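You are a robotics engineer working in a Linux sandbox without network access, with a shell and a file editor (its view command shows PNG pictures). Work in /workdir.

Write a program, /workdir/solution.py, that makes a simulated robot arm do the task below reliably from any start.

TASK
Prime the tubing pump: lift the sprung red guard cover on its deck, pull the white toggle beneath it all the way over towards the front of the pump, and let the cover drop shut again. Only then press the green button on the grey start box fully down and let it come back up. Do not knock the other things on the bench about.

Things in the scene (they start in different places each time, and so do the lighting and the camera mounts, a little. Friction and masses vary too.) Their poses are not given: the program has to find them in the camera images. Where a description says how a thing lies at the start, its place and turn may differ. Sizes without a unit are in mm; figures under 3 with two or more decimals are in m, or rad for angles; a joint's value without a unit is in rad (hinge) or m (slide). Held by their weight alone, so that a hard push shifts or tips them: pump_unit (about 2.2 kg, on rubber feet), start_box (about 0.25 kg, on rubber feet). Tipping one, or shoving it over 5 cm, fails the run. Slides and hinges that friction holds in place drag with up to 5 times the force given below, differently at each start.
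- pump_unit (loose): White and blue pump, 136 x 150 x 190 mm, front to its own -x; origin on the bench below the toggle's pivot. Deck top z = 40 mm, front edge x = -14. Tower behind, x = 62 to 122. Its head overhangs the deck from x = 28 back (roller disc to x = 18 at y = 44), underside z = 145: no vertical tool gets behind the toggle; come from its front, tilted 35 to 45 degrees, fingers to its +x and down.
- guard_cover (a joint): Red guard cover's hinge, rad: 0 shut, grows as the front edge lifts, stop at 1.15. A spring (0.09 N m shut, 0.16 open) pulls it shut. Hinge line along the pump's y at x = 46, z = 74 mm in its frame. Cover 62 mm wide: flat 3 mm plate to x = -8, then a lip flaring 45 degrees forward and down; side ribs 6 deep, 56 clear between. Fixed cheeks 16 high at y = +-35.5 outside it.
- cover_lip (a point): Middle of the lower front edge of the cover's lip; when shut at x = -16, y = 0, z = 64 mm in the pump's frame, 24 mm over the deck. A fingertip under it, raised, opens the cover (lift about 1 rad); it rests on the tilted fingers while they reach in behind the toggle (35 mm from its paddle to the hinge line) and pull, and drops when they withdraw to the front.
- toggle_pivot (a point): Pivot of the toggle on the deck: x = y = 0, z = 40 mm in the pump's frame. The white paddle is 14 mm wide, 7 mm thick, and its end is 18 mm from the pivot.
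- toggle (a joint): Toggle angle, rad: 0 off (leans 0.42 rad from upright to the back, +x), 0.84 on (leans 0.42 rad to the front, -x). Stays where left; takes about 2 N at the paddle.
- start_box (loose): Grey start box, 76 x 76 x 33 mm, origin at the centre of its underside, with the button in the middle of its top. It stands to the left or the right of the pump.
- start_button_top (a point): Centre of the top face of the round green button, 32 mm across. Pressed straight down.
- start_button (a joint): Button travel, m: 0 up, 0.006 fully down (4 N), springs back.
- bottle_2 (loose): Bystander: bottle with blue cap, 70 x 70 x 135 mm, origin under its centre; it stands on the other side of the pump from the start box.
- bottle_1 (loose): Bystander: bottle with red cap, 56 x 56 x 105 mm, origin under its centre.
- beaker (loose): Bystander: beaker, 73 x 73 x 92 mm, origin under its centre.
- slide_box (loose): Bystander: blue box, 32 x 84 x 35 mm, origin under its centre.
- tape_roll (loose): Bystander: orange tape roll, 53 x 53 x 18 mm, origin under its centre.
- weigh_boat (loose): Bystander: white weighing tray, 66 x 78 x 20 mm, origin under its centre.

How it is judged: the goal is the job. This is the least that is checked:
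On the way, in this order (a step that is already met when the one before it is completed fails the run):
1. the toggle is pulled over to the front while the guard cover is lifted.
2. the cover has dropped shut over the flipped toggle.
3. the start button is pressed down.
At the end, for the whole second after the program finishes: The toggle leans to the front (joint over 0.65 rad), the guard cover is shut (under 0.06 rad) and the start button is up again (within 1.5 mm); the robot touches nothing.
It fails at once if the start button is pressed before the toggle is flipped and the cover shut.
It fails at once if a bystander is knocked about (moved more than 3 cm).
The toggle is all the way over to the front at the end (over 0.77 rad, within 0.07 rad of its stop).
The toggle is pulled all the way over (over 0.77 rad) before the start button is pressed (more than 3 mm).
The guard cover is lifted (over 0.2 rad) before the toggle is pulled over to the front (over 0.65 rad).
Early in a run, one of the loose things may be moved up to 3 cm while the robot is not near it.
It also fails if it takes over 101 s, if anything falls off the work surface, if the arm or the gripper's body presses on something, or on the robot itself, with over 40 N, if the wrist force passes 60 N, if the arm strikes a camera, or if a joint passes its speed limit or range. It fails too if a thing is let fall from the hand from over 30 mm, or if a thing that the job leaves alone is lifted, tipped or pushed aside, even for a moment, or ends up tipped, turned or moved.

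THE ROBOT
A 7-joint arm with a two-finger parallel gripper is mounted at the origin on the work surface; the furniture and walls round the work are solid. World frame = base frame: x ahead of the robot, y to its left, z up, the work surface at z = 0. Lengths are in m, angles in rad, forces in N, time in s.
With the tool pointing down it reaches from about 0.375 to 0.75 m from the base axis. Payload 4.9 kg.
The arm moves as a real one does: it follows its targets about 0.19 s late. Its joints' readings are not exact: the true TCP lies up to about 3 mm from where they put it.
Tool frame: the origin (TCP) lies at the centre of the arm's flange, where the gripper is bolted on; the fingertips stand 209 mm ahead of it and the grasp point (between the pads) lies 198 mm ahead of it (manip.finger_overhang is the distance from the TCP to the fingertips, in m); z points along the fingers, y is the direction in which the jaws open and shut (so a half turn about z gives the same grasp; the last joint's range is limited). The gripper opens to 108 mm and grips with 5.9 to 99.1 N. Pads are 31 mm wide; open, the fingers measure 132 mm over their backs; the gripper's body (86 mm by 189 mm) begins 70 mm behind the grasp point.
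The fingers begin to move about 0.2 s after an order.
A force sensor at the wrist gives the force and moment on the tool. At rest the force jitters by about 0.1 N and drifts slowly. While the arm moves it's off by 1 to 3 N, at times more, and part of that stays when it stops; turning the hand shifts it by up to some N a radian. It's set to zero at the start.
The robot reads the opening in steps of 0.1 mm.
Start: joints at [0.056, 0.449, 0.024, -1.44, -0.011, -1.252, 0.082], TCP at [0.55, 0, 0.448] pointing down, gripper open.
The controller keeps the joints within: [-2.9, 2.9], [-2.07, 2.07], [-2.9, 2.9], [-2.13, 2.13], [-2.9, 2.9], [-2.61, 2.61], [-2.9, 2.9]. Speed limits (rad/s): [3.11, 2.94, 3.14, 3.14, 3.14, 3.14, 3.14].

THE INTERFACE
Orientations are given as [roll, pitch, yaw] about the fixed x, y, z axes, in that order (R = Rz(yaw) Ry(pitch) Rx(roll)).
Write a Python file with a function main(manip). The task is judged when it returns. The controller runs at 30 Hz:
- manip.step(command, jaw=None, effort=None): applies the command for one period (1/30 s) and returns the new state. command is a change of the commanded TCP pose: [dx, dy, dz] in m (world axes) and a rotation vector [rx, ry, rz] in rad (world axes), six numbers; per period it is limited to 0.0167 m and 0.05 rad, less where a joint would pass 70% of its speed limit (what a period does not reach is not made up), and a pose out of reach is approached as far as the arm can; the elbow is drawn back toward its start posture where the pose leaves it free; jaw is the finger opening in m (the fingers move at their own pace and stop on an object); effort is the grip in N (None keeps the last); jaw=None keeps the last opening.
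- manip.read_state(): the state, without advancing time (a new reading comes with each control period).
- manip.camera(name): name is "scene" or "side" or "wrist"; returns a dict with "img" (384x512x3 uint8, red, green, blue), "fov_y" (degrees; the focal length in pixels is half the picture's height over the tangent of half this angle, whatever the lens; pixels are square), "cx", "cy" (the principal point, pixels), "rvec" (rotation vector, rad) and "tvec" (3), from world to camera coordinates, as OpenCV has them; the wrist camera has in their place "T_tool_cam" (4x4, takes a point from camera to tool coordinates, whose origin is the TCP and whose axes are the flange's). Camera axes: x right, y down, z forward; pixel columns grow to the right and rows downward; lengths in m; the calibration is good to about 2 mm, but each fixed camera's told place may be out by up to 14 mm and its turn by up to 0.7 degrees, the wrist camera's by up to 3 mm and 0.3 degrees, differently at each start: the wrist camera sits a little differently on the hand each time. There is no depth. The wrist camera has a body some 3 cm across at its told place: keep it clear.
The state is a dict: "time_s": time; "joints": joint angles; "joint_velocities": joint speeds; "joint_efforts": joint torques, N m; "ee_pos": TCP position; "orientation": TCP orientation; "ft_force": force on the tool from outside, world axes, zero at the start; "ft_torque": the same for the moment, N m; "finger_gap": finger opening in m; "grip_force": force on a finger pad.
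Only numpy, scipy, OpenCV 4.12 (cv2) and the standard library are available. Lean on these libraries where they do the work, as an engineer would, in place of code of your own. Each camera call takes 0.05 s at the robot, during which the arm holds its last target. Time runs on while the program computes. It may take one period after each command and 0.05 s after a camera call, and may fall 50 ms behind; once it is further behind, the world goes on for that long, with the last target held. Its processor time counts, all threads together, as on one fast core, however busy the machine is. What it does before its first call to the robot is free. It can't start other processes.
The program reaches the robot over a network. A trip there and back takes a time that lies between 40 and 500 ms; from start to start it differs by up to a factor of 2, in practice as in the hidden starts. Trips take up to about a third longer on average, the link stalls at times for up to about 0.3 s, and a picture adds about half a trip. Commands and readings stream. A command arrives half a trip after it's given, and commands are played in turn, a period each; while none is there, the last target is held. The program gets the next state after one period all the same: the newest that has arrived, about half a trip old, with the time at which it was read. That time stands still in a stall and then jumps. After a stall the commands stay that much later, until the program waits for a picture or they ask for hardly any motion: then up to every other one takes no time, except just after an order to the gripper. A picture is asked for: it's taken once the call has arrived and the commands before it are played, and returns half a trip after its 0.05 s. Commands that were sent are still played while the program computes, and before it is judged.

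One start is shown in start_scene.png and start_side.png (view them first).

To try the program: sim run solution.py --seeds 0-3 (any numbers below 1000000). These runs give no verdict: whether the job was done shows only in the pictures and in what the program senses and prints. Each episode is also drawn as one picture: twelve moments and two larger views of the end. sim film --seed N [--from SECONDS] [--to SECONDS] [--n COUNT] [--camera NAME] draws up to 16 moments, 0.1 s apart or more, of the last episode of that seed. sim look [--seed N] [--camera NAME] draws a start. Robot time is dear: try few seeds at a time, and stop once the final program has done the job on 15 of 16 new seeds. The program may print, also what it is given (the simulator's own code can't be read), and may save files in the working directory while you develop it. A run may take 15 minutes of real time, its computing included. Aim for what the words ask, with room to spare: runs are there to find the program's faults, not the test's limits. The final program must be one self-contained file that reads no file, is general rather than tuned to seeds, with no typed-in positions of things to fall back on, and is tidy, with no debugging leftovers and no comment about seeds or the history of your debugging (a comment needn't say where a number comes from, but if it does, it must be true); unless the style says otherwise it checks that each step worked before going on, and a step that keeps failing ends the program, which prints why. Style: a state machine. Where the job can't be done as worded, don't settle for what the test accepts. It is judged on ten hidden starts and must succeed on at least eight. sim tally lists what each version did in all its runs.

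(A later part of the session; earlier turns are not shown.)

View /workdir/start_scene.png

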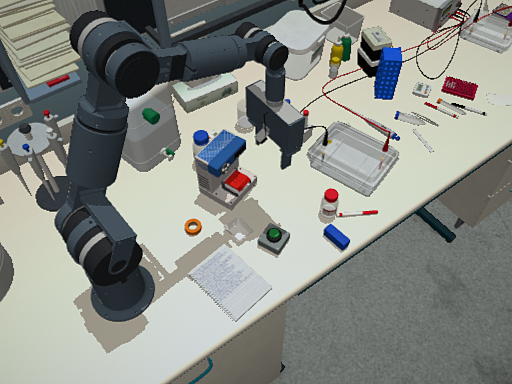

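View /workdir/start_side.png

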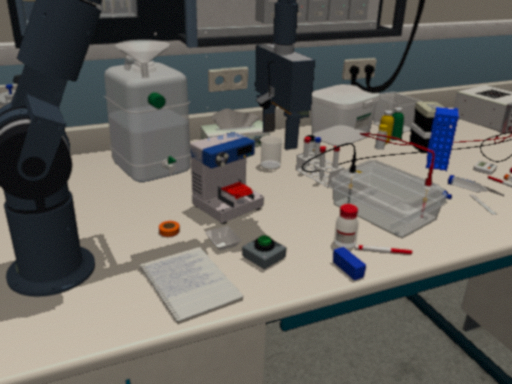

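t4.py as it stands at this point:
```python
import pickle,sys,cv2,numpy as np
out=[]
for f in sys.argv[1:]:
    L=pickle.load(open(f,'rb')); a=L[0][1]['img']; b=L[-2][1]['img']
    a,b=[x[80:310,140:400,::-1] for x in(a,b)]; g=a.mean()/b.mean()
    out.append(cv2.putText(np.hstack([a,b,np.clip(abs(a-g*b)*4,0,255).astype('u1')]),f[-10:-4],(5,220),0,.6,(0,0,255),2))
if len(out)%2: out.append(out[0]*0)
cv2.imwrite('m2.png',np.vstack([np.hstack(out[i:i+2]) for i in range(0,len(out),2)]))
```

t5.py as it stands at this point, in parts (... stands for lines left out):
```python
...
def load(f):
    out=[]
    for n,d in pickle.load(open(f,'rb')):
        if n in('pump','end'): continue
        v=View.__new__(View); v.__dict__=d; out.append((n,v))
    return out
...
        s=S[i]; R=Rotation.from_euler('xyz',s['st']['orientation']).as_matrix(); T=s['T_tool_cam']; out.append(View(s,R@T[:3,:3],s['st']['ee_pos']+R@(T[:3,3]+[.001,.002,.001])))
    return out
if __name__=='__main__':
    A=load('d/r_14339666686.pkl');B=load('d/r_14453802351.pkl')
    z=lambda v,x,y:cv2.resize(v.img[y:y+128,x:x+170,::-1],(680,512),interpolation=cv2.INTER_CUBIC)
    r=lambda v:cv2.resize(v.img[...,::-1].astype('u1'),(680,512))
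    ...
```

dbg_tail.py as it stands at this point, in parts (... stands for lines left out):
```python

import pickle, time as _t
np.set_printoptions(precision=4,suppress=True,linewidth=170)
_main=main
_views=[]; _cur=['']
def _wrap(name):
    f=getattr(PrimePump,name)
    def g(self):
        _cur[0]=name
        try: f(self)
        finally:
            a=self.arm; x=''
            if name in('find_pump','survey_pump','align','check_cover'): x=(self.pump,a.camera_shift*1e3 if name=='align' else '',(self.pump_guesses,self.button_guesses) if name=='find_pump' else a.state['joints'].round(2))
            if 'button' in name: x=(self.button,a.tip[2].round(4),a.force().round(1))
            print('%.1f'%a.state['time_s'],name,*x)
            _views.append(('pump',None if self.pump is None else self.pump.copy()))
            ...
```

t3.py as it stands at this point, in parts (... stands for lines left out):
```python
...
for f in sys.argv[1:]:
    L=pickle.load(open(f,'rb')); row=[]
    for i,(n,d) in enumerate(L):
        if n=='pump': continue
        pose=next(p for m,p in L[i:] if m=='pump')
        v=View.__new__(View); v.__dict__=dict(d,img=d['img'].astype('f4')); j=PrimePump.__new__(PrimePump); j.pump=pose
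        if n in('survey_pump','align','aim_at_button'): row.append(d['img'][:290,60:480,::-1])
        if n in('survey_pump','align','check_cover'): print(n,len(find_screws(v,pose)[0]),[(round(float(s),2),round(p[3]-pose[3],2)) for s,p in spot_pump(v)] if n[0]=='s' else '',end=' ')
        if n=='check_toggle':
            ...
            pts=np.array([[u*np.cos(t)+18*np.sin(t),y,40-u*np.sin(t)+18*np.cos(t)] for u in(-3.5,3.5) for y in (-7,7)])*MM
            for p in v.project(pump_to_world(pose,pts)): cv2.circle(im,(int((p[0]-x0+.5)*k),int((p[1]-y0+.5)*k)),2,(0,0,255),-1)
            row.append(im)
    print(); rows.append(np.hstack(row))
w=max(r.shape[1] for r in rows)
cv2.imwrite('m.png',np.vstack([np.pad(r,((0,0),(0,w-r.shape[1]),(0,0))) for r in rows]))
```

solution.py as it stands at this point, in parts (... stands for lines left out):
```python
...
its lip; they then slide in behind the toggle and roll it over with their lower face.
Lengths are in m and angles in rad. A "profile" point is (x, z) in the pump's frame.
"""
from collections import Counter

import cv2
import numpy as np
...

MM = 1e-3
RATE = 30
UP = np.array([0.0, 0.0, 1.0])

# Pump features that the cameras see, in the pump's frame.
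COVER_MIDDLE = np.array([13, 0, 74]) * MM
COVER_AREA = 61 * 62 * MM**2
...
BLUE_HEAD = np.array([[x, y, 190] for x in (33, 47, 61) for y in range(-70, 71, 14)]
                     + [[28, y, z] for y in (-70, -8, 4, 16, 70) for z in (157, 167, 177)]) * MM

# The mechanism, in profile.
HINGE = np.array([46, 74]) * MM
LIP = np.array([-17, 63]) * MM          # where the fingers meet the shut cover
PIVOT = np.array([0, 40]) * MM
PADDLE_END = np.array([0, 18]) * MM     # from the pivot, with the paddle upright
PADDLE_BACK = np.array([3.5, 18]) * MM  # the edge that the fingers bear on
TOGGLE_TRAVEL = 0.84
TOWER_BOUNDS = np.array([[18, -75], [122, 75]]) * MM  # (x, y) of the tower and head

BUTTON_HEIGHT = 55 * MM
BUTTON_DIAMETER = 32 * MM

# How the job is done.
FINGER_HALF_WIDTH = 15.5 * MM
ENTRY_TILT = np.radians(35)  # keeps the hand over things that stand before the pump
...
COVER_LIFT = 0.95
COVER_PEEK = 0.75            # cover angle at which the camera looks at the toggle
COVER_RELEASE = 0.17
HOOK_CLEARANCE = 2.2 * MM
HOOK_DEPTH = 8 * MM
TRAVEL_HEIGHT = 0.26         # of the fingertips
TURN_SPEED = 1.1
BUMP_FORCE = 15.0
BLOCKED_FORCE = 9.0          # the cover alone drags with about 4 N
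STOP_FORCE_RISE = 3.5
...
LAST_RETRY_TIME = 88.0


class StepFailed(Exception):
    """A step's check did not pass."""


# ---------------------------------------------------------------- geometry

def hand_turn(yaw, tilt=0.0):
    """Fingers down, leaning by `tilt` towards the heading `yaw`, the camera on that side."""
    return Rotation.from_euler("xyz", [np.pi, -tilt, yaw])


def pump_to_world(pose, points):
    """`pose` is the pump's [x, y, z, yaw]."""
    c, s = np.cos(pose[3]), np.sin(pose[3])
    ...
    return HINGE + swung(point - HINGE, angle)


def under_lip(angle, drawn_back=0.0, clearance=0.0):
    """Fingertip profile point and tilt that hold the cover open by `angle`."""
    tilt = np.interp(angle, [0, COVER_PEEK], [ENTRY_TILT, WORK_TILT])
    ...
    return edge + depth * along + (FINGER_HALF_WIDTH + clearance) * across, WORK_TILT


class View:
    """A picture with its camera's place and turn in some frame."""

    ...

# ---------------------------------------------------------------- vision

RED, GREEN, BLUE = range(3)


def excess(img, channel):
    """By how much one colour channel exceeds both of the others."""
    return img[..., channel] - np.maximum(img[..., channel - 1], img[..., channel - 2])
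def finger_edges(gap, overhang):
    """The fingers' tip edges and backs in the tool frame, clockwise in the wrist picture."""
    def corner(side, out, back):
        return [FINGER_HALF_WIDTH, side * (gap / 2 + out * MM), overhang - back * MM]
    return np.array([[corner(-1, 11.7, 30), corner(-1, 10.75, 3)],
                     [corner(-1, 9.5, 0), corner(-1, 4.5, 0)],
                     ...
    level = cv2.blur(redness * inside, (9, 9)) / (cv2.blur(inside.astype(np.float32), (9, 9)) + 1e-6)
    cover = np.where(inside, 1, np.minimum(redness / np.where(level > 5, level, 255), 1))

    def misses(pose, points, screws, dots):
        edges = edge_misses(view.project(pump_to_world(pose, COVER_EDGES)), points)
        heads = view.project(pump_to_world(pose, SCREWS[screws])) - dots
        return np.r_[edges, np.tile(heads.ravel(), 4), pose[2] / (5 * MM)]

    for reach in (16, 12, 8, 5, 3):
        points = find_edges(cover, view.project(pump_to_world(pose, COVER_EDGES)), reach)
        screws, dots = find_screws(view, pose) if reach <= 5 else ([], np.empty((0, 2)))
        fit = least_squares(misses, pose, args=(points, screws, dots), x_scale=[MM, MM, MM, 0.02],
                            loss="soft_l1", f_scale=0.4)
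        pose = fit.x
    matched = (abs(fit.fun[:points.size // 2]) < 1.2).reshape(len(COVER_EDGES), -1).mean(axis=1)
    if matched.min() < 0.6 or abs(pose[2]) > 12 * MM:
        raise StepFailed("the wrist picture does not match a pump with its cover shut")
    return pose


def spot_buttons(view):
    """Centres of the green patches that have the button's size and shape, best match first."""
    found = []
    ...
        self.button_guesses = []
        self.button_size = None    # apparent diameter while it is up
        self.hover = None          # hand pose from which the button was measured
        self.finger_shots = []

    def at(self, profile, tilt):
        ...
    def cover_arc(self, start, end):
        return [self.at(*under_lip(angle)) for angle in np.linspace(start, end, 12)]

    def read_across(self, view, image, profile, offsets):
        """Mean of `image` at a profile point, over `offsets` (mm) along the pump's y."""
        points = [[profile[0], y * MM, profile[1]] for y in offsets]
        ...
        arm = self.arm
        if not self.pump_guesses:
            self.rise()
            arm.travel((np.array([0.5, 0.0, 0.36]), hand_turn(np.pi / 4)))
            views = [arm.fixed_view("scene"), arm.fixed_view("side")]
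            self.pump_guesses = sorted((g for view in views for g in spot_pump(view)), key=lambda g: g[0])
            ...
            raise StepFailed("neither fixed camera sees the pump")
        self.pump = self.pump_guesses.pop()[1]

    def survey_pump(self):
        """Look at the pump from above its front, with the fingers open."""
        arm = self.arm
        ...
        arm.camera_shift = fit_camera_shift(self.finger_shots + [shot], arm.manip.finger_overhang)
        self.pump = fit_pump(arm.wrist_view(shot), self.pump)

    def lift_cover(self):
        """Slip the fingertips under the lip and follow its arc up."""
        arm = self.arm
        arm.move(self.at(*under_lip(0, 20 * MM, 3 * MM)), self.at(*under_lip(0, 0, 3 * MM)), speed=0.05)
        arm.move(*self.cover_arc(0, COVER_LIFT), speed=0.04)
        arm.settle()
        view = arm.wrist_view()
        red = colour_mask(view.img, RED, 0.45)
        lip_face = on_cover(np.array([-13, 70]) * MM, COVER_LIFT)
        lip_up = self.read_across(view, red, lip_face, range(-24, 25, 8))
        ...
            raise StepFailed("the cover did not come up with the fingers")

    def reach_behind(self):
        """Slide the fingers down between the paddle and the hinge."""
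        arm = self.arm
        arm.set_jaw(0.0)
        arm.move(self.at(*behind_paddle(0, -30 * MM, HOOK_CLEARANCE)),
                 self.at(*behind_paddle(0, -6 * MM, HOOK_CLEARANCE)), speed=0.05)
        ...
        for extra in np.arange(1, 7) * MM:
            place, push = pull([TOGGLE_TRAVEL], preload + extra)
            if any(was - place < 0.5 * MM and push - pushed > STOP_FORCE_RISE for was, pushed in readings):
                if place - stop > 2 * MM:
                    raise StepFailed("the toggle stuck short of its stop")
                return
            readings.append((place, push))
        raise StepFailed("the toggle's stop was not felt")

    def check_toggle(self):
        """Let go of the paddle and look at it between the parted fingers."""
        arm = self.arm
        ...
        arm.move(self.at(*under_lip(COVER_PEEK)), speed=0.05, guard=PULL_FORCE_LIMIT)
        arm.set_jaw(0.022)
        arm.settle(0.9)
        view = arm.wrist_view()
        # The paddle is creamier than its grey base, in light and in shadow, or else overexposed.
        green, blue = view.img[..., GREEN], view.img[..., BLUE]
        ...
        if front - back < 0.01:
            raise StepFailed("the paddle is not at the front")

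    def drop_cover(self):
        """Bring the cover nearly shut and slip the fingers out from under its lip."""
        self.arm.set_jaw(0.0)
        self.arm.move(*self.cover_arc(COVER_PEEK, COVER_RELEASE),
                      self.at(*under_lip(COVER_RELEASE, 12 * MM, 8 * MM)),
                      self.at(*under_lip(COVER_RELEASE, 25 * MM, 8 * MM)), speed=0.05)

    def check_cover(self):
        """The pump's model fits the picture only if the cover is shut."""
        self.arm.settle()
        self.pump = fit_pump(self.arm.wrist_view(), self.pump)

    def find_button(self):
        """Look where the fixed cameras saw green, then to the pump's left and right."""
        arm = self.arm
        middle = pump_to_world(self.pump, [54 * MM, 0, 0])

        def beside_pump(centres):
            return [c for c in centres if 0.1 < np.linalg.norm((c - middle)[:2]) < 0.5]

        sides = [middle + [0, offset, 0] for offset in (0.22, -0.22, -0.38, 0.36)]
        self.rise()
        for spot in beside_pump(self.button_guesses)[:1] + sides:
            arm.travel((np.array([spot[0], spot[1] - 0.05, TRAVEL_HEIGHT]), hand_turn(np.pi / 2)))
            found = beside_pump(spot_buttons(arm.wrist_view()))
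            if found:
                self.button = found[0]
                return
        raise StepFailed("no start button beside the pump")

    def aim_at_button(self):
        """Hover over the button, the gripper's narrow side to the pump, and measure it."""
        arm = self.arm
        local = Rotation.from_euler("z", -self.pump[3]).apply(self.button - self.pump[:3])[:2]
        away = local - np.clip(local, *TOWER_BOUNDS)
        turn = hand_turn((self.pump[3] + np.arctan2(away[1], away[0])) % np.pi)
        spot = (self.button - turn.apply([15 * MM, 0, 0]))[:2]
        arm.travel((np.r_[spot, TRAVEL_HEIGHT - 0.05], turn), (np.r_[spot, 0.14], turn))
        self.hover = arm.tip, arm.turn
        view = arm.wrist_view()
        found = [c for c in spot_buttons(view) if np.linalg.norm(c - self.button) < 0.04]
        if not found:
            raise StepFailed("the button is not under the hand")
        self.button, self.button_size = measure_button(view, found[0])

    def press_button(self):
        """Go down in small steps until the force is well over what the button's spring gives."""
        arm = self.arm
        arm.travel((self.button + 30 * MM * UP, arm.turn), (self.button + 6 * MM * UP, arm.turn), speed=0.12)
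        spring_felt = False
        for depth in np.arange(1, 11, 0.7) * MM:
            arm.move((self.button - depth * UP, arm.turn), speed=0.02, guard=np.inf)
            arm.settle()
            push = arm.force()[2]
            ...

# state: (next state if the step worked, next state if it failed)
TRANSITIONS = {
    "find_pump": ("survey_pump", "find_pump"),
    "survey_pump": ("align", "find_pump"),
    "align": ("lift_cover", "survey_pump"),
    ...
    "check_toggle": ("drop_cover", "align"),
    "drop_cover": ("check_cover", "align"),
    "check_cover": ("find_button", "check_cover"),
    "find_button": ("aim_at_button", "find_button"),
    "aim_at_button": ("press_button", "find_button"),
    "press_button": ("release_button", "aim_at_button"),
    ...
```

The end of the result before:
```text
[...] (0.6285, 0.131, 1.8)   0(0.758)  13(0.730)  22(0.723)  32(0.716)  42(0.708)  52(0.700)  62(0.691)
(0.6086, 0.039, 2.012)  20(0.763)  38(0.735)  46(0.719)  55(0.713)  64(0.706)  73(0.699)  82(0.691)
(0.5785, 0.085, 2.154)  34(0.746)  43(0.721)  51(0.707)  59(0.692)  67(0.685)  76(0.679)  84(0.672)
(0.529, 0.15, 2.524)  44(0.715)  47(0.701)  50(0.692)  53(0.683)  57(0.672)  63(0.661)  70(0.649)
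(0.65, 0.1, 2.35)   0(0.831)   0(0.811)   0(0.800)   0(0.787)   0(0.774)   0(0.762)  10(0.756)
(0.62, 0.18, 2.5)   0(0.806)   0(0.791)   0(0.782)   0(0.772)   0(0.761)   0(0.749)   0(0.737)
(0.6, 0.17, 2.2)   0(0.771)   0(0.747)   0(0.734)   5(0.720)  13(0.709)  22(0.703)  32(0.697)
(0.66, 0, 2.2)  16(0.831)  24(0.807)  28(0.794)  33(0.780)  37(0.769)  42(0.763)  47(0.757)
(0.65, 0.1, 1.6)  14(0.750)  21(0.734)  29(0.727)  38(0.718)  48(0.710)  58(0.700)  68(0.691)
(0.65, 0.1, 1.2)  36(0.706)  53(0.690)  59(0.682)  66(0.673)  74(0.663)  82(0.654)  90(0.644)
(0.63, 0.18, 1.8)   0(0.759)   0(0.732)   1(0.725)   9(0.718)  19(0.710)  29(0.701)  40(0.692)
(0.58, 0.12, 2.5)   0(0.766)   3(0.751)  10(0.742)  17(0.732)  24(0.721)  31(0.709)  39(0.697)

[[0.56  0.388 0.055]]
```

```bash
cd /workdir; cat > t8.py <<'E'
exec(open('t7.py').read().split('def dist')[0])
out=[]
def dr(v,P,x0,y0,w,h,k):
    im=cv2.resize(v.img[y0:y0+h,x0:x0+w,::-1].astype('u1'),None,fx=k,fy=k,interpolation=cv2.INTER_CUBIC)
    for p in v.project(P): cv2.circle(im,(int((p[0]-x0+.5)*k),int((p[1]-y0+.5)*k)),1,(0,255,0),-1)
    out.append(im)
for f in('d/r_14339666686.pkl','d/r_14453802351.pkl','d/old/r_88583129232.pkl'): dr(load(f)[2][1],obs,312,60,200,200,3)
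v=old('d/p1.pkl',[8])[0]
dr(v,pump_to_world(np.array([.6284,.1303,.0018,1.802]),np.array([[x,31,z] for x in range(-8,47,4) for z in(75.5,72.5,69.5,66.5)])*MM),185,125,100,100,6)
cv2.imwrite('m.png',np.vstack([np.hstack(out[:2]),np.hstack(out[2:])]))
E
python3 t8.py
```

View /workdir/m.png

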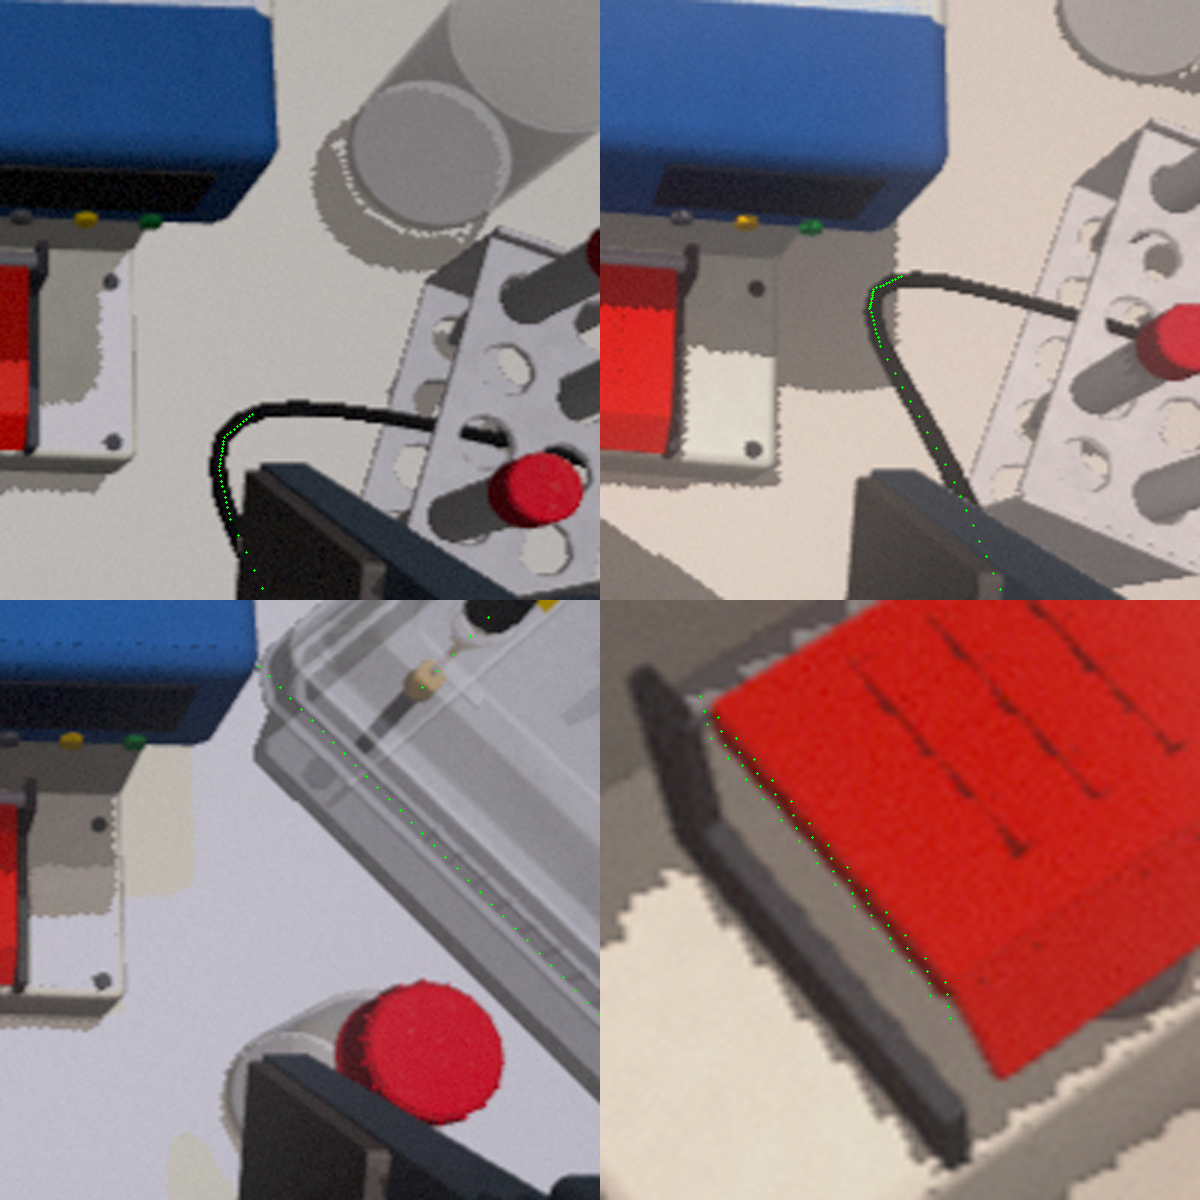

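```bash
cd /workdir; for s in $(seq 46 140); do cp $(sim look --seed $s | awk '{print $2}') d/l_$s.png; done; cat > t9.py <<'E'
exec(open('t7.py').read().split('for p in')[0])
v=load('d/r_14339666686.pkl')[0][1]; fixed=obs
def caps(v,ch,z):
    o=[]
    for c in outlines(colour_mask(v.img,ch,.45)):
        ce,ax,_=cv2.fitEllipse((v.on_level(c,z)[:,:2]*1e3).astype('f4'))
        if 25<min(ax) and max(ax)<62 and np.linalg.norm(ce)<800 and ce[1]<0: o.append((np.array(ce)/1e3,np.round(ax)))
    return o
for s in range(10,141):
    v.img=cv2.imread(f'd/l_{s}.png')[...,::-1].astype('f4'); g=spot_pump(v)
    if not g: continue
    p=max(g,key=lambda x:x[0])[1]
    for ch,z,r in((RED,.105,.028),(BLUE,.135,.035)):
        for c,ax in caps(v,ch,z-.008):
            if np.linalg.norm(c-p[:2])<.06: continue
            obs=np.array([[c[0]+q*np.cos(a),c[1]+q*np.sin(a),h] for a in np.arange(0,6.3,.3) for q,h in((r*.7,z),(r,z-.03),(r,z-.06))])
            d=clear(p,0)
            if float(d[:3])<30: print(s,p,'RGB'[ch],ax,Rotation.from_euler('z',-p[3]).apply(np.r_[c,0]-p[:3])[:2],*[clear(p,l)[:3] for l in(-20,-10,0,10,20,30)])
E
python3 t9.py
```

```text
11 [ 0.46  -0.043  0.     1.204] B [47. 58.] [-0.188 -0.064]   0   5  20  30  30  34
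15 [ 0.522 -0.014  0.     1.571] B [48. 61.] [-0.218  0.034]  37  28  21  19  19  19
17 [ 0.474 -0.027  0.     1.414] B [47. 59.] [-0.187 -0.031]   0   0   0   5  15  22
21 [0.58  0.118 0.    1.466] R [40. 53.] [-0.132 -0.108]   7   7  10  17  30  45
39 [ 0.544 -0.019  0.     1.152] B [42. 45.] [-0.207 -0.019]  10  10  10  12  20  27
52 [0.531 0.077 0.    1.571] R [42. 53.] [-0.134 -0.085]   4   8   8   9  14  26
53 [ 0.521 -0.051  0.     1.518] B [46. 58.] [-0.152  0.069]   2   1   1   0   0   0
58 [0.511 0.013 0.    1.518] B [48. 61.] [-0.226  0.007]  30  27  27  27  28  33
59 [0.536 0.005 0.    1.204] B [47. 61.] [-0.214 -0.04 ]  16  16  20  29  37  44
66 [ 0.525 -0.023  0.     1.833] B [46. 60.] [-0.129  0.084]   0   0   0   0   0   0
76 [ 0.482 -0.001  0.     1.361] B [45. 56.] [-0.211 -0.053]  15  17  24  36  43  51
88 [ 0.601 -0.014  0.     1.571] R [40. 54.] [-0.078 -0.127]   0   0  12  26  43  63
93 [ 0.603 -0.061  0.     1.728] R [40. 54.] [-0.116 -0.097]   0   0   0   1  14  32
94 [ 0.515 -0.019  0.     1.676] B [47. 61.] [-0.15   0.051]   0   0   0   0   0   0
95 [0.467 0.014 0.    1.204] B [48. 61.] [-0.17  -0.098]  11  16  16  20  27  39
122 [ 0.597 -0.051  0.     1.728] R [41. 55.] [-0.072 -0.091]   0   0   0   1  14  32
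124 [0.639 0.069 0.    2.094] R [40. 53.] [-0.184  0.015]  18  14  13  13  13  14
126 [0.571 0.013 0.    2.304] R [39. 50.] [-0.199  0.001]  26  25  25  25  26  27
130 [ 0.479 -0.054  0.     1.885] B [44. 45.] [-0.062  0.115]  21   4   0   0   0   0
140 [ 0.584 -0.037  0.     1.518] R [39. 51.] [-0.083 -0.104]   0   0   0   4  24  42
140 [ 0.584 -0.037  0.     1.518] B [44. 46.] [-0.139  0.139]  45  31  19   0   0   0
```

```bash
cd /workdir; cp solution.py d/v2.py; python3 - <<'E'
s=open('solution.py').read()
def rep(a,b):
    global s
    assert s.count(a)==1,a; s=s.replace(a,b)
def span(a,b,new):
    global s
    i=s.index(a); j=s.index(b,i); s=s[:i]+new+s[j:]
rep("from collections import Counter\n","from collections import Counter, namedtuple\nfrom itertools import product\n")
rep("TOWER_BOUNDS = np.array([[18, -75], [122, 75]]) * MM  # (x, y) of the tower and head\n","")
rep("\n# The mechanism, in profile.","""PUMP_BOXES = np.array([[[-14, -75, 0], [122, 75, 40]], [[22, -75, 40], [122, 75, 190]]]) * MM

# The mechanism, in profile.""")
rep("\nRED, GREEN, BLUE = range(3)\n\n","")
rep("UP = np.array([0.0, 0.0, 1.0])\n","UP = np.array([0.0, 0.0, 1.0])\nRED, GREEN, BLUE = range(3)\n")
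span("# How the job is done.","HOOK_CLEARANCE =",'''# Bottles by cap colour: cap radius, body radius, height.
BOTTLES = {RED: np.array([20, 28, 105]) * MM, BLUE: np.array([23, 35, 135]) * MM}

# Fixed furniture to keep out of: the gel tank's near rim, its stiff lead, and the wall frame.
KEEP_OUT_LINES = [
    [[0.734, 0.047, 0.07], [0.787, -0.158, 0.07]],
    [[0.79, 0.019, 0.06], [0.786, 0.028, 0.19], [0.765, 0.065, 0.17], [0.716, 0.13, 0.112],
     [0.716, 0.17, 0.065]]]
WRIST_MAX_Y = 0.29

# The hand, in tool axes from the fingertips: body, bracket, finger carriages, camera.
HAND_BOXES = np.array([[[-27, -95, -205], [23, 95, -80]], [[-65, -22, -115], [0, 22, -62]],
                       [[-17, -45, -80], [17, 45, -60]], [[46, -34, -210], [86, 6, -170]]]) * MM
FINGERTIP_HALF = np.array([15.5, 10.8]) * MM  # shut, along the tool's x and y
TIP_TO_WRIST = 0.34

# How the job is done.
WORK_TILT = np.radians(40)
SAFE_GAP = 22 * MM           # between the hand and things it must not touch
COVER_LIFT = 0.95
COVER_HIGH = 0.75            # from this cover angle on, the hand is in its working posture
COVER_RELEASE = 0.17
''')
rep('''class StepFailed(Exception):''','''# The hand tilts towards its heading, then leans sideways in the plane of the finger faces,
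# then spins about the fingers.
Posture = namedtuple("Posture", "tilt lean spin", defaults=(0.0, 0.0, 0.0))


class StepFailed(Exception):''')
span("def hand_turn(","def pump_to_world",'''def hand_turn(yaw, posture=Posture()):
    """The hand's orientation, fingers down and the camera towards the heading `yaw`."""
    return (Rotation.from_euler("xyz", [np.pi + posture.lean, -posture.tilt, yaw])
            * Rotation.from_euler("z", posture.spin))


''')
span("def under_lip(","class View:",'''def under_lip(entry, angle, drawn_back=0.0, clearance=0.0):
    """Fingertip profile point and posture that hold the cover open by `angle`.

    The posture goes from `entry` to the working one as the cover rises.
    """
    share = min(angle / COVER_HIGH, 1.0)
    posture = Posture(entry.tilt + share * (WORK_TILT - entry.tilt), entry.lean, (1 - share) * entry.spin)
    along, across = finger_axes(posture.tilt)
    overlap = (9 + 2 * share) * MM
    half_width = FINGERTIP_HALF @ np.abs([np.cos(posture.spin), np.sin(posture.spin)])
    return on_cover(LIP, angle) + (overlap - drawn_back) * along - (half_width + clearance) * across, posture


def behind_paddle(lean, angle, depth, clearance):
    """Fingertip profile point and posture that put the fingers behind the toggle at `angle`."""
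    along, across = finger_axes(WORK_TILT)
    edge = PIVOT + swung(PADDLE_BACK, TOGGLE_TRAVEL / 2 - angle)
    return edge + depth * along + (FINGERTIP_HALF[0] + clearance) * across, Posture(WORK_TILT, lean)


def box_points(low, high, count):
    return np.array(list(product(*np.linspace(low, high, count).T)))


def post_points(centre, rings):
    """Points on (radius, height) rings round an upright axis."""
    return np.array([[centre[0] + radius * np.cos(angle), centre[1] + radius * np.sin(angle), height]
                     for radius, height in rings for angle in np.arange(16) * np.pi / 8])


def crowding(poses, obstacles):
    """How far the hand, over all `poses`, comes within SAFE_GAP of each obstacle's points, summed."""
    points = np.vstack(obstacles)
    local = np.array([(points - tip) @ turn.as_matrix() for tip, turn in poses])[:, :, None]
    beyond = abs(local - HAND_BOXES.mean(axis=1)) - np.ptp(HAND_BOXES, axis=1) / 2
    gaps = np.maximum(np.maximum(beyond[..., 0], beyond[..., 1]), beyond[..., 2]).min(axis=(0, 2))
    starts = np.cumsum([0] + [len(obstacle) for obstacle in obstacles[:-1]])
    return np.linalg.norm(np.clip(SAFE_GAP - np.minimum.reduceat(gaps, starts), 0, None))


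''')
rep("of each obstacle's points, summed.","of the obstacles (sets of points).")
rep("return [FINGER_HALF_WIDTH, side","return [FINGERTIP_HALF[0], side")
rep("PADDLE_END = np.array([0, 18]) * MM     # from the pivot, with the paddle upright\n","")
rep("# the edge that the fingers bear on","# the edge the fingers bear on, from the pivot, paddle upright")
rep('''    def misses(pose, points, screws, dots):
        edges = edge_misses(view.project(pump_to_world(pose, COVER_EDGES)), points)
''','''    # Seen from one side, that side's rib blurs the outline, so its edge is left out.
    camera = Rotation.from_euler("z", -pose[3]).apply(view.place - pose[:3]) - COVER_MIDDLE
    sideways = np.sign(COVER_EDGES[:, :, 1].sum(axis=1)) * camera[1] - 31 * MM
    outline = COVER_EDGES[sideways < 0.08 * camera[2]]

    def misses(pose, points, screws, dots):
        edges = edge_misses(view.project(pump_to_world(pose, outline)), points)
''')
rep("pump_to_world(pose, COVER_EDGES)), reach)","pump_to_world(pose, outline)), reach)")
rep("reshape(len(COVER_EDGES), -1)","reshape(len(outline), -1)")
rep("def spot_buttons(",'''def spot_bottles(view, pump):
    """Surface points of each bottle whose cap shows as a disc of the right size off the pump."""
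    corners = np.vstack([box_points(low - 10 * MM, high + 10 * MM, 2) for low, high in PUMP_BOXES])
    pump_outline = cv2.convexHull(view.project(pump_to_world(pump, corners)).astype(np.int32))
    found = []
    for colour, (cap, body, height) in BOTTLES.items():
        inset = cv2.distanceTransform(colour_mask(view.img, colour, 0.35), cv2.DIST_L2, 5)
        _, radius, _, pixel = cv2.minMaxLoc(cv2.fillConvexPoly(inset, pump_outline, 0))
        centre = view.on_level(pixel, height - 8 * MM)[0]
        distance = (centre - view.place) @ view.turn[:, 2]
        if 0.8 < radius * distance / view.focal / cap < 1.5:
            found.append(post_points(centre, [(cap, height), (body, 0.78 * height), (body, 0.5 * height)]))
    return found


def spot_buttons(''')
span("        self.finger_shots = []","    def read_across",'''        self.scan_shot = None
        self.survey_shot = None
        self.obstacles = []
        self.entry = None          # posture in which the fingers go under the lip

    def at(self, profile, posture):
        """Hand pose for a fingertip point in the pump's middle plane."""
        return pump_to_world(self.pump, [profile[0], 0, profile[1]]), hand_turn(self.pump[3], posture)

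    def at_lip(self, angle, drawn_back=0.0, clearance=0.0):
        return self.at(*under_lip(self.entry, angle, drawn_back, clearance))

    def at_paddle(self, angle, depth, clearance):
        return self.at(*behind_paddle(self.entry.lean, angle, depth, clearance))

    def cover_arc(self, start, end):
        return [self.at_lip(angle) for angle in np.linspace(start, end, 12)]

    def beside_pump(self, centres):
        middle = pump_to_world(self.pump, PUMP_BOXES[0].mean(axis=0))
        return [centre for centre in centres if 0.1 < np.linalg.norm(centre - middle) < 0.55]

''')
span("    def survey_pump(","    def lift_cover(",'''    def scan_front(self):
        """Picture the bench before the pump, where the hand will hang low."""
        front = pump_to_world(self.pump, [-130 * MM, 0, 0])
        self.arm.set_jaw(OPEN_JAW)
        self.arm.travel((np.array([LOOKOUT[0], front[1] - 65 * MM, LOOKOUT[2]]), hand_turn(np.pi / 2)))
        self.scan_shot = self.arm.wrist_shot()

    def survey_pump(self):
        """Look at the pump from above its front, with the fingers open."""
        arm = self.arm
        self.rise()
        arm.set_jaw(OPEN_JAW)
        arm.travel(self.at(*SURVEY_POSE))
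        self.survey_shot = arm.wrist_shot()
        view = arm.wrist_view(self.survey_shot)
        guesses = spot_pump(view)
        if not guesses:
            raise StepFailed("the wrist camera does not see the pump")
        self.pump = fit_pump(view, max(guesses, key=lambda guess: guess[0])[1])

    def plan_entry(self):
        """Choose the plainest posture that keeps the hand clear of everything round the pump."""
        views = [self.arm.wrist_view(shot) for shot in (self.scan_shot, self.survey_shot)]
        buttons = self.beside_pump([centre for view in views for centre in spot_buttons(view)])
        self.button_guesses = buttons + self.button_guesses
        self.obstacles = (
            [np.linspace(line[:-1], line[1:], 12).reshape(-1, 3) for line in KEEP_OUT_LINES]
            + [pump_to_world(self.pump, box_points(*box, 4)) for box in PUMP_BOXES]
            + [bottle for view in views for bottle in spot_bottles(view, self.pump)])
        start_box = [post_points(c, [(54 * MM, 33 * MM), (22 * MM, BUTTON_HEIGHT)]) for c in buttons[:1]]

        def cost(entry):
            path = ([under_lip(entry, 0, back * MM, 4 * MM) for back in (0, 35, 70)]
                    + [under_lip(entry, angle) for angle in (0.25, 0.5)]
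                    + [under_lip(entry, COVER_RELEASE, back * MM, 8 * MM) for back in (12, 25)]
                    + [behind_paddle(entry.lean, angle, HOOK_DEPTH, 0) for angle in (0, TOGGLE_TRAVEL)])
            oddness = abs(np.degrees(entry) - [35, 0, 0]) @ [0.3, 0.12, 0.12] * MM
            return crowding([self.at(*point) for point in path], self.obstacles + start_box) + oddness

        choices = np.radians(list(product((35, 30, 25), range(-30, 31, 10), range(-30, 31, 15))))
        self.entry = min((Posture(*choice) for choice in choices), key=cost)

    def align(self):
        """Just before the lip, measure the pump and the fingertips in one picture."""
        arm = self.arm
        arm.set_jaw(0.0)
        arm.travel(self.at_lip(0, 100 * MM, 4 * MM), self.at_lip(0, 33 * MM, 4 * MM), speed=0.12)
        shot = arm.wrist_shot()
        arm.camera_shift = fit_camera_shift([self.scan_shot, self.survey_shot, shot], arm.manip.finger_overhang)
        self.pump = fit_pump(arm.wrist_view(shot), self.pump)

''')
rep('''Posture = namedtuple("Posture", "tilt lean spin", defaults=(0.0, 0.0, 0.0))
''','''Posture = namedtuple("Posture", "tilt lean spin", defaults=(0.0, 0.0, 0.0))
SURVEY_POSE = np.array([-70, 230]) * MM, Posture(np.radians(26))
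''')
rep("TURN_SPEED = 1.1\n","LOOKOUT = np.array([0.5, 0.0, 0.36])  # fingertips high up, out of the fixed cameras' way\nOPEN_JAW = 0.108\nTURN_SPEED = 1.1\n")
rep("np.array([0.5, 0.0, 0.36]), hand_turn(np.pi / 4)","LOOKOUT, hand_turn(np.pi / 2)")
import re
s=re.sub(r"self\.at\(\*under_lip\(((?!self\.entry)[^()]*)\)\)",r"self.at_lip(\1)",s)
s=re.sub(r"self\.at\(\*behind_paddle\(((?!self\.entry)[^()]*)\)\)",r"self.at_paddle(\1)",s)
rep("if place - stop > 2 * MM:","if place - stop > 0.8 * MM:")
rep('''between the paddle and the hinge."""
        arm = self.arm
        arm.set_jaw(0.0)
''','''between the paddle and the hinge."""
        arm = self.arm
''')
span("    def check_toggle(","        view = arm.wrist_view()\n        found = [c for",'''    def drop_cover(self):
        """Let go of the paddle, bring the cover nearly shut and slip out from under its lip."""
        arm = self.arm
        arm.move(self.at_paddle(TOGGLE_TRAVEL, 4 * MM, 3 * MM), speed=0.03, guard=np.inf)
        arm.move(self.at_lip(COVER_HIGH), speed=0.05, guard=PULL_FORCE_LIMIT)
        arm.move(*self.cover_arc(COVER_HIGH, COVER_RELEASE), self.at_lip(COVER_RELEASE, 12 * MM, 8 * MM),
                 self.at_lip(COVER_RELEASE, 25 * MM, 8 * MM), speed=0.05)

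    def check_cover(self):
        """The model fits only a shut cover. A pump that has slid could have faked the toggle's stop."""
        self.arm.settle()
        before, self.pump = self.pump, fit_pump(self.arm.wrist_view(), self.pump)
        if np.linalg.norm((self.pump - before)[:2]) > 3 * MM:
            raise StepFailed("the pump slid during the pull")

    def find_button(self):
        """Look where green was seen before, then to the pump's left and right."""
        arm = self.arm
        middle = pump_to_world(self.pump, PUMP_BOXES[0].mean(axis=0))
        sides = [middle + [0, offset, 0] for offset in (0.22, -0.22, -0.38, 0.36)]
        turn = hand_turn(np.pi / 2, Posture(tilt=0.15))
        self.rise()
        for spot in self.beside_pump(self.button_guesses)[:1] + sides:
            arm.travel((np.array([spot[0], min(spot[1] - 0.07, WRIST_MAX_Y + 0.03), TRAVEL_HEIGHT]), turn))
            found = self.beside_pump(spot_buttons(arm.wrist_view()))
            if found:
                self.button = found[0]
                return
        raise StepFailed("no start button beside the pump")

    def on_button(self, turn):
        """The fingertip point at which fingers turned so just touch the middle of the button."""
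        axes = turn.as_matrix()[:, :2]
        low_side = axes @ (FINGERTIP_HALF * np.clip(-6 * axes[2], -0.7, 0.7))
        return self.button + np.r_[-low_side[:2], FINGERTIP_HALF @ abs(axes[2])]

    def aim_at_button(self):
        """Hover over the button and measure it, the hand clear of the pump and the wrist of the wall."""
        arm = self.arm
        off_wall = Rotation.from_euler("x", np.arcsin(max(self.button[1] - WRIST_MAX_Y, 0) / TIP_TO_WRIST))
        plain_yaw = np.arctan2(self.button[1], self.button[0]) + np.pi / 2
        turns = [off_wall * hand_turn(plain_yaw + np.radians(offset))
                 for offset in sorted(range(-70, 41, 10), key=abs)]
        turn = min(turns, key=lambda t: round(crowding([(self.on_button(t) - 6 * MM * UP, t)], self.obstacles), 3))
        spot = (self.button - turn.apply([15 * MM, 0, 0]))[:2]
        arm.travel((np.r_[spot, TRAVEL_HEIGHT - 0.05], turn), (np.r_[spot, 0.14], turn))
        self.hover = arm.tip, arm.turn
''')
rep('''        arm.travel((self.button + 30 * MM * UP, arm.turn), (self.button + 6 * MM * UP, arm.turn), speed=0.12)
''','''        touch = self.on_button(arm.turn)
        arm.travel((touch + 60 * MM * UP, arm.turn), (touch + 6 * MM * UP, arm.turn), speed=0.12)
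''')
rep("(self.button - depth * UP, arm.turn)","(touch - depth * UP, arm.turn)")
span('''    "find_pump": (''','''    "find_button": (''','''    "find_pump": ("scan_front", "find_pump"),
    "scan_front": ("survey_pump", "find_pump"),
    "survey_pump": ("plan_entry", "find_pump"),
    "plan_entry": ("align", "survey_pump"),
    "align": ("lift_cover", "survey_pump"),
    "lift_cover": ("reach_behind", "align"),
    "reach_behind": ("pull_toggle", "align"),
    "pull_toggle": ("drop_cover", "align"),
    "drop_cover": ("check_cover", "align"),
    "check_cover": ("find_button", "align"),
''')
# hover: keep the button in view and the camera off the wall when tilted
rep('''        spot = (self.button - turn.apply([15 * MM, 0, 0]))[:2]
''','''        spot = (self.button - turn.apply([15 * MM, 0, 85 * MM]))[:2]
''')
open('solution.py','w').write(s)

d=open('dbg_tail.py').read()
d=d.replace("            if 'button' in name:","            if name=='plan_entry': x=(np.degrees(self.entry),[Rotation.from_euler('z',-self.pump[3]).apply(o[:16].mean(0)-self.pump[:3]).round(3) for o in self.obstacles[4:]],[round(crowding([self.at_lip(0,0,.004),self.at_lip(.17,.012,.008),self.at_paddle(0,.008,0),self.at_paddle(.84,.008,0)],[o])*1e3) for o in self.obstacles])\n            if 'button' in name:")
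d=d.replace("        try: f(self)\n","""        try:
            if name=='drop_cover' and PEEK:
                a=self.arm; _cur[0]='check_toggle'; a.move(self.at_paddle(.84,.004,.003),speed=.03,guard=99); t,r=self.at_lip(.75); a.move((t,r),speed=.05,guard=99)
                a.move(self.at(under_lip(self.entry,.75)[0],Posture(WORK_TILT,self.entry.lean/4)),speed=.05); a.set_jaw(.026); a.settle(.9); a.wrist_view(); a.set_jaw(0); _cur[0]=name
                a.move(*self.cover_arc(COVER_HIGH, COVER_RELEASE), self.at_lip(COVER_RELEASE, 12 * MM, 8 * MM),self.at_lip(COVER_RELEASE, 25 * MM, 8 * MM), speed=0.05)
            else: f(self)
""").replace("_main=main","_main=main; PEEK=True")
open('dbg_tail.py','w').write(d)
t=open('t3.py').read()
t=t.replace("('survey_pump','align','aim_at_button')","('plan_entry','align','aim_at_button') and L[i-1][0]!='plan_entry'")
t='\n'.join(l for l in t.split('\n') if 'cream' not in l).replace("if n=='pump'","if n in('pump','end')").replace("np.hstack(row)","np.hstack(row[:4])")
open('t3.py','w').write(t)
t=open('t4.py').read().replace("; a=L[0]","\n    if L[-2][0]!='end': continue\n    a=L[0]"); open('t4.py','w').write(t)
E
mv d/r_* d/old; cat solution.py dbg_tail.py > dbg.py; sim run dbg.py --seeds 37,32,66,122; python3 t3.py d/r_*.pkl; python3 t4.py d/r_*.pkl
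```

View /workdir/m.png

```text
seed 37: ran (59.38 s, 0.14 s of it while the program computed)
  peaks (forces smoothed over 0.04 s; joint_speed as a share of its limit): {'wrist_N': 10.8, 'joint_speed': 0.45}
  printed:
    d/r_15925920103.pkl
    4.2 find_pump [0.6187 0.1159 0.     2.1468]  ([(np.float32(0.5033657), array([0.6316, 0.1051, 0.    , 2.3562]))], [array([ 0.4203, -0.1687,  0.055 ]), array([ 0.4103, -0.1616,  0.055 ])])
    7.8 scan_front
    10.5 survey_pump [0.6265 0.1212 0.0005 2.1097]  [-0.19  0.89  0.42 -0.69  0.08 -1.81 -2.02]
    10.5 plan_entry [ 35. -20.   0.] [] [0, 5, 0, 6]
    13.9 align [0.6272 0.1196 0.0018 2.1085] [ 0.5603  0.6529 -2.2033] [-0.39  0.88  0.39 -1.31  0.44 -1.11 -2.34]
    18.2 lift_cover
       F [-2.9  0.5 -1.1] e [ 0.1 -0.2]   F [-2.7  0.4 -1.5] e [ 0.1 -0.2]   F [-2.8  0.8 -1.6] e [ 0.1 -0.2]22.5 reach_behind
       F [-1.3 -0.5  3.6] e [0.6 0.3]   F [ 3.9 -1.4  3.7] e [ 1.3 -0. ]   F [ 7.1 -0.9 -1.7] e [ 1.1 -0.6]   F [ 5.2  0.4 -2. ] e [ 0.1 -0.9]   F [ 5.1  0.2 -1.6] e [ 0.1 -0.9]   F [ 7.8 -0.1 -2.2] e [ 1.  -0.5]   F [10.1 -0.3 -1.7] e [ 1.9 -0.1]29.7 pull_toggle
    36.2 drop_cover
    37.2 check_cover [0.6272 0.1196 0.0019 2.1092]  [-0.4   0.89  0.39 -1.29  0.45 -1.13 -2.34]
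    41.8 find_button [ 0.4169 -0.1573  0.055 ] 0.26 [-0.1 -0.1 -0.2]
      size 31.50 45.2 aim_at_button [ 0.4163 -0.157   0.055 ] 0.14 [ 0.   0.  -0.1]
     61.1:-0.5 54.3:1.8 53.4:2.2 52.7:2.3 52.1:2.7 51.4:3.2 50.7:3.5 50.0:3.8 49.6:9.755.1 press_button [ 0.4163 -0.157   0.055 ] 0.0491 [-3.1  0.7  9.7]
      size 31.50 57.6 release_button [ 0.4163 -0.157   0.055 ] 0.14 [0.2 0.2 0.1]
    Done: toggle at its front stop, cover shut, start button pressed and up again.
    peaks {'find_pump': 1.8, 'scan_front': 1.8, 'survey_pump': 3.6, 'align': 1.9, 'lift_cover': 7.3, 'reach_behind': 4.1, 'pull_toggle': 10.3, 'check_toggle': 10.2, 'drop_cover': 4.3, 'check_cover': 1.2, 'find_button': 2.7, 'aim_at_button': 2.9, 'press_button': 10.4, 'release_button': 11.1}
seed 32: ran (60.46 s, 0.13 s of it while the program computed)
  peaks (forces smoothed over 0.04 s; joint_speed as a share of its limit): {'wrist_N': 12.31, 'joint_speed': 0.36}
  printed:
    d/r_15926019368.pkl
    4.2 find_pump [0.4952 0.1608 0.     1.7802]  ([(np.float32(0.7773395), array([0.4781, 0.1318, 0.    , 2.042 ]))], [])
    7.6 scan_front
    10.0 survey_pump [0.4884 0.1419 0.0035 1.6217]  [-0.16  0.45  0.16 -1.5   0.39 -1.32 -1.91]
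    10.0 plan_entry [35.  0.  0.] [] [0, 0, 0, 0]
    14.4 align [0.4896 0.1414 0.0017 1.6192] [-0.0811  0.4538  0.8669] [-0.29  0.64  0.2  -1.76  0.6  -0.96 -2.15]
    19.2 lift_cover
       F [-2.9 -0.1 -2.5] e [ 0.5 -0.1]   F [-3.1 -0.2 -2.6] e [ 0.2 -0.2]   F [-2.7 -0.2 -2.8] e [ 0.  -0.2]23.4 reach_behind
       F [-1.4 -1.2  2.1] e [0.3 0.2]   F [ 1.5 -0.6  2.1] e [ 0.3 -0.1]   F [0.4 0.  2.4] e [ 0.  -0.1]   F [ 0.9 -0.2  0.6] e [ 0.3 -0.3]   F [5.9 1.5 0.9] e [ 0.6 -0. ]   F [8.4 2.4 2.8] e [1.5 0.3]   F [11.1  3.3  5.5] e [2.4 0.7]30.7 pull_toggle
    35.6 drop_cover
    36.9 check_cover [0.4894 0.1413 0.0017 1.6183]  [-0.31  0.65  0.21 -1.76  0.61 -0.97 -2.17]
    42.0 find_button [0.5536 0.3835 0.055 ] 0.26 [ 0.1 -0.  -0.1]
      size 31.12 45.4 aim_at_button [0.5542 0.3838 0.055 ] 0.14 [-0.   0.1 -0. ]
     66.5:0.5 59.5:1.4 58.6:2.0 57.9:2.4 57.2:2.4 56.6:2.7 55.8:2.9 55.1:3.1 54.4:3.7 54.1:7.2 53.8:11.856.4 press_button [0.5542 0.3838 0.055 ] 0.0528 [-1.2 -1.5 11.8]
      size 31.13 58.7 release_button [0.5542 0.3838 0.055 ] 0.14 [-0.  -0.2 -0.4]
    Done: toggle at its front stop, cover shut, start button pressed and up again.
    peaks {'find_pump': 2.0, 'scan_front': 2.3, 'survey_pump': 2.2, 'align': 1.8, 'lift_cover': 8.3, 'reach_behind': 4.6, 'pull_toggle': 12.8, 'check_toggle': 12.8, 'drop_cover': 3.0, 'check_cover': 0.7, 'find_button': 2.9, 'aim_at_button': 2.5, 'press_button': 11.9, 'release_button': 12.0}
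seed 66: ran (66.15 s, 0.1 s of it while the program computed)
  peaks (forces smoothed over 0.04 s; joint_speed as a share of its limit): {'wrist_N': 13.79, 'joint_speed': 0.33}
  printed:
    d/r_15926102714.pkl
    4.2 find_pump [ 0.5185 -0.0281  0.      1.8326]  ([(np.float32(0.8180819), array([ 0.5002, -0.0546,  0.    ,  1.7802]))], [array([0.3667, 0.169 , 0.055 ])])
    8.9 scan_front
    12.6 survey_pump [ 0.5174 -0.0309  0.0021  1.7093]  [-0.48  0.61  0.24 -1.24  0.25 -1.54 -2.14]
    12.6 plan_entry [25. 20. 15.] [array([-0.151, -0.153,  0.103]), array([-0.131,  0.067,  0.133])] [0, 0, 0, 6, 3, 5]
    17.2 align [ 0.5201 -0.0304  0.0003  1.7093] [-0.3883  2.4502 -0.5521] [-0.35  0.91  0.23 -1.17  0.1  -1.55 -1.72]
    23.1 lift_cover
       F [-2.8 -1.2 -2. ] e [ 0.1 -0.3]   F [-2.5 -1.1 -1.9] e [ 0.2 -0.2]   F [-2.5 -0.9 -2. ] e [ 0.2 -0.2]27.4 reach_behind
       F [1.2 1.5 3.8] e [0.7 0.4]   F [2.4 1.5 5.1] e [ 0.8 -0.3]   F [3.2 1.5 4.1] e [ 0.4 -0.2]   F [4.9 2.9 5.7] e [0.3 0.2]   F [7.5 3.1 6.8] e [1.1 0.5]   F [10.2  3.6  8.3] e [2.  0.9]33.7 pull_toggle
    39.3 drop_cover
    41.8 check_cover [ 0.5202 -0.0305  0.0005  1.709 ]  [-0.39  0.94  0.27 -1.13  0.11 -1.59 -1.8 ]
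    46.8 find_button [0.3875 0.1993 0.055 ] 0.26 [-0.1 -0.1  0. ]
      size 30.56 50.5 aim_at_button [0.3865 0.1992 0.055 ] 0.14 [0.1 0.1 0.1]
     61.1:-0.3 54.1:2.0 53.5:2.3 52.8:2.7 52.1:3.0 51.4:3.6 50.7:3.9 50.0:3.9 49.5:9.161.9 press_button [0.3865 0.1992 0.055 ] 0.0491 [-2.6 -1.1  9.1]
      size 30.46 64.2 release_button [0.3865 0.1992 0.055 ] 0.14 [-0.1 -0.1  0.1]
    Done: toggle at its front stop, cover shut, start button pressed and up again.
    peaks {'find_pump': 1.9, 'scan_front': 2.9, 'survey_pump': 2.3, 'align': 1.9, 'lift_cover': 6.3, 'reach_behind': 4.0, 'pull_toggle': 13.6, 'check_toggle': 13.8, 'drop_cover': 3.9, 'check_cover': 1.2, 'find_button': 2.4, 'aim_at_button': 3.2, 'press_button': 9.8, 'release_button': 10.3}
seed 122: stopped at 40.75 s: the arm or the gripper's body pressed on something with over 40 N (gripper body/arm wrist3 on bottle_2_c7) (40.75 s, 0.13 s of it while the program computed)
  peaks (forces smoothed over 0.04 s; joint_speed as a share of its limit): {'wrist_N': 38.58, 'joint_speed': 0.33}
  printed:
    d/r_15925927672.pkl
    4.2 find_pump [ 0.6073 -0.0896  0.      1.7802]  ([(np.float32(0.8499133), array([ 0.5961, -0.0661,  0.    ,  1.7279]))], [])
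    9.3 scan_front
    13.1 survey_pump [ 0.5966 -0.071   0.0003  1.628 ]  [-0.53  0.83  0.37 -0.82  0.14 -1.74 -2.02]
    13.1 plan_entry [ 30. -20.  30.] [array([-0.072, -0.092,  0.105]), array([-0.106,  0.114,  0.135]), array([-0.07 , -0.088,  0.105])] [0, 0, 0, 6, 4, 24, 5]
    17.9 align [ 0.596  -0.0725  0.0018  1.6254] [ 0.7278 -0.3691 -1.8379] [-0.66  0.72  0.27 -1.6   0.6  -0.87 -1.87]
    23.7 lift_cover
       F [-2.6 -0.  -0.7] e [ 0.2 -0. ]   F [-2.6  1.4 -1.6] e [ 0.2 -0.2]   F [-2.6  0.2 -2.6] e [ 0.2 -0.1]29.4 reach_behind
       F [-1.2 -0.5  2.1] e [0.4 0.4]   F [ 2.4 -1.4  0.4] e [ 0.4 -0.1]   F [ 2.2 -0.7 -0.3] e [ 0.1 -0.2]   F [ 0.9 -0.1  0.4] e [ 0.1 -0. ]   F [ 2.9 -0.   0.1] e [ 0.4 -0. ]   F [ 6.4 -0.2  1.2] e [1.2 0.3]35.6 pull_toggle
    40.6 drop_cover
seed 32 drawn, picture: /workdir/pics/film_21_32.png
seed 37 drawn, picture: /workdir/pics/film_21_37.png
seed 66 drawn, picture: /workdir/pics/film_21_66.png
seed 122 drawn, picture: /workdir/pics/film_21_122.png
4 run
survey_pump 4 [(0.94, np.float64(0.04))] align 4  check_cover 4  
survey_pump 4 [(0.95, np.float64(-0.0))] align 4  
survey_pump 4 [(0.95, np.float64(0.0))] align 4  check_cover 4  
survey_pump 4 [(0.86, np.float64(0.02))] align 3  check_cover 3
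```

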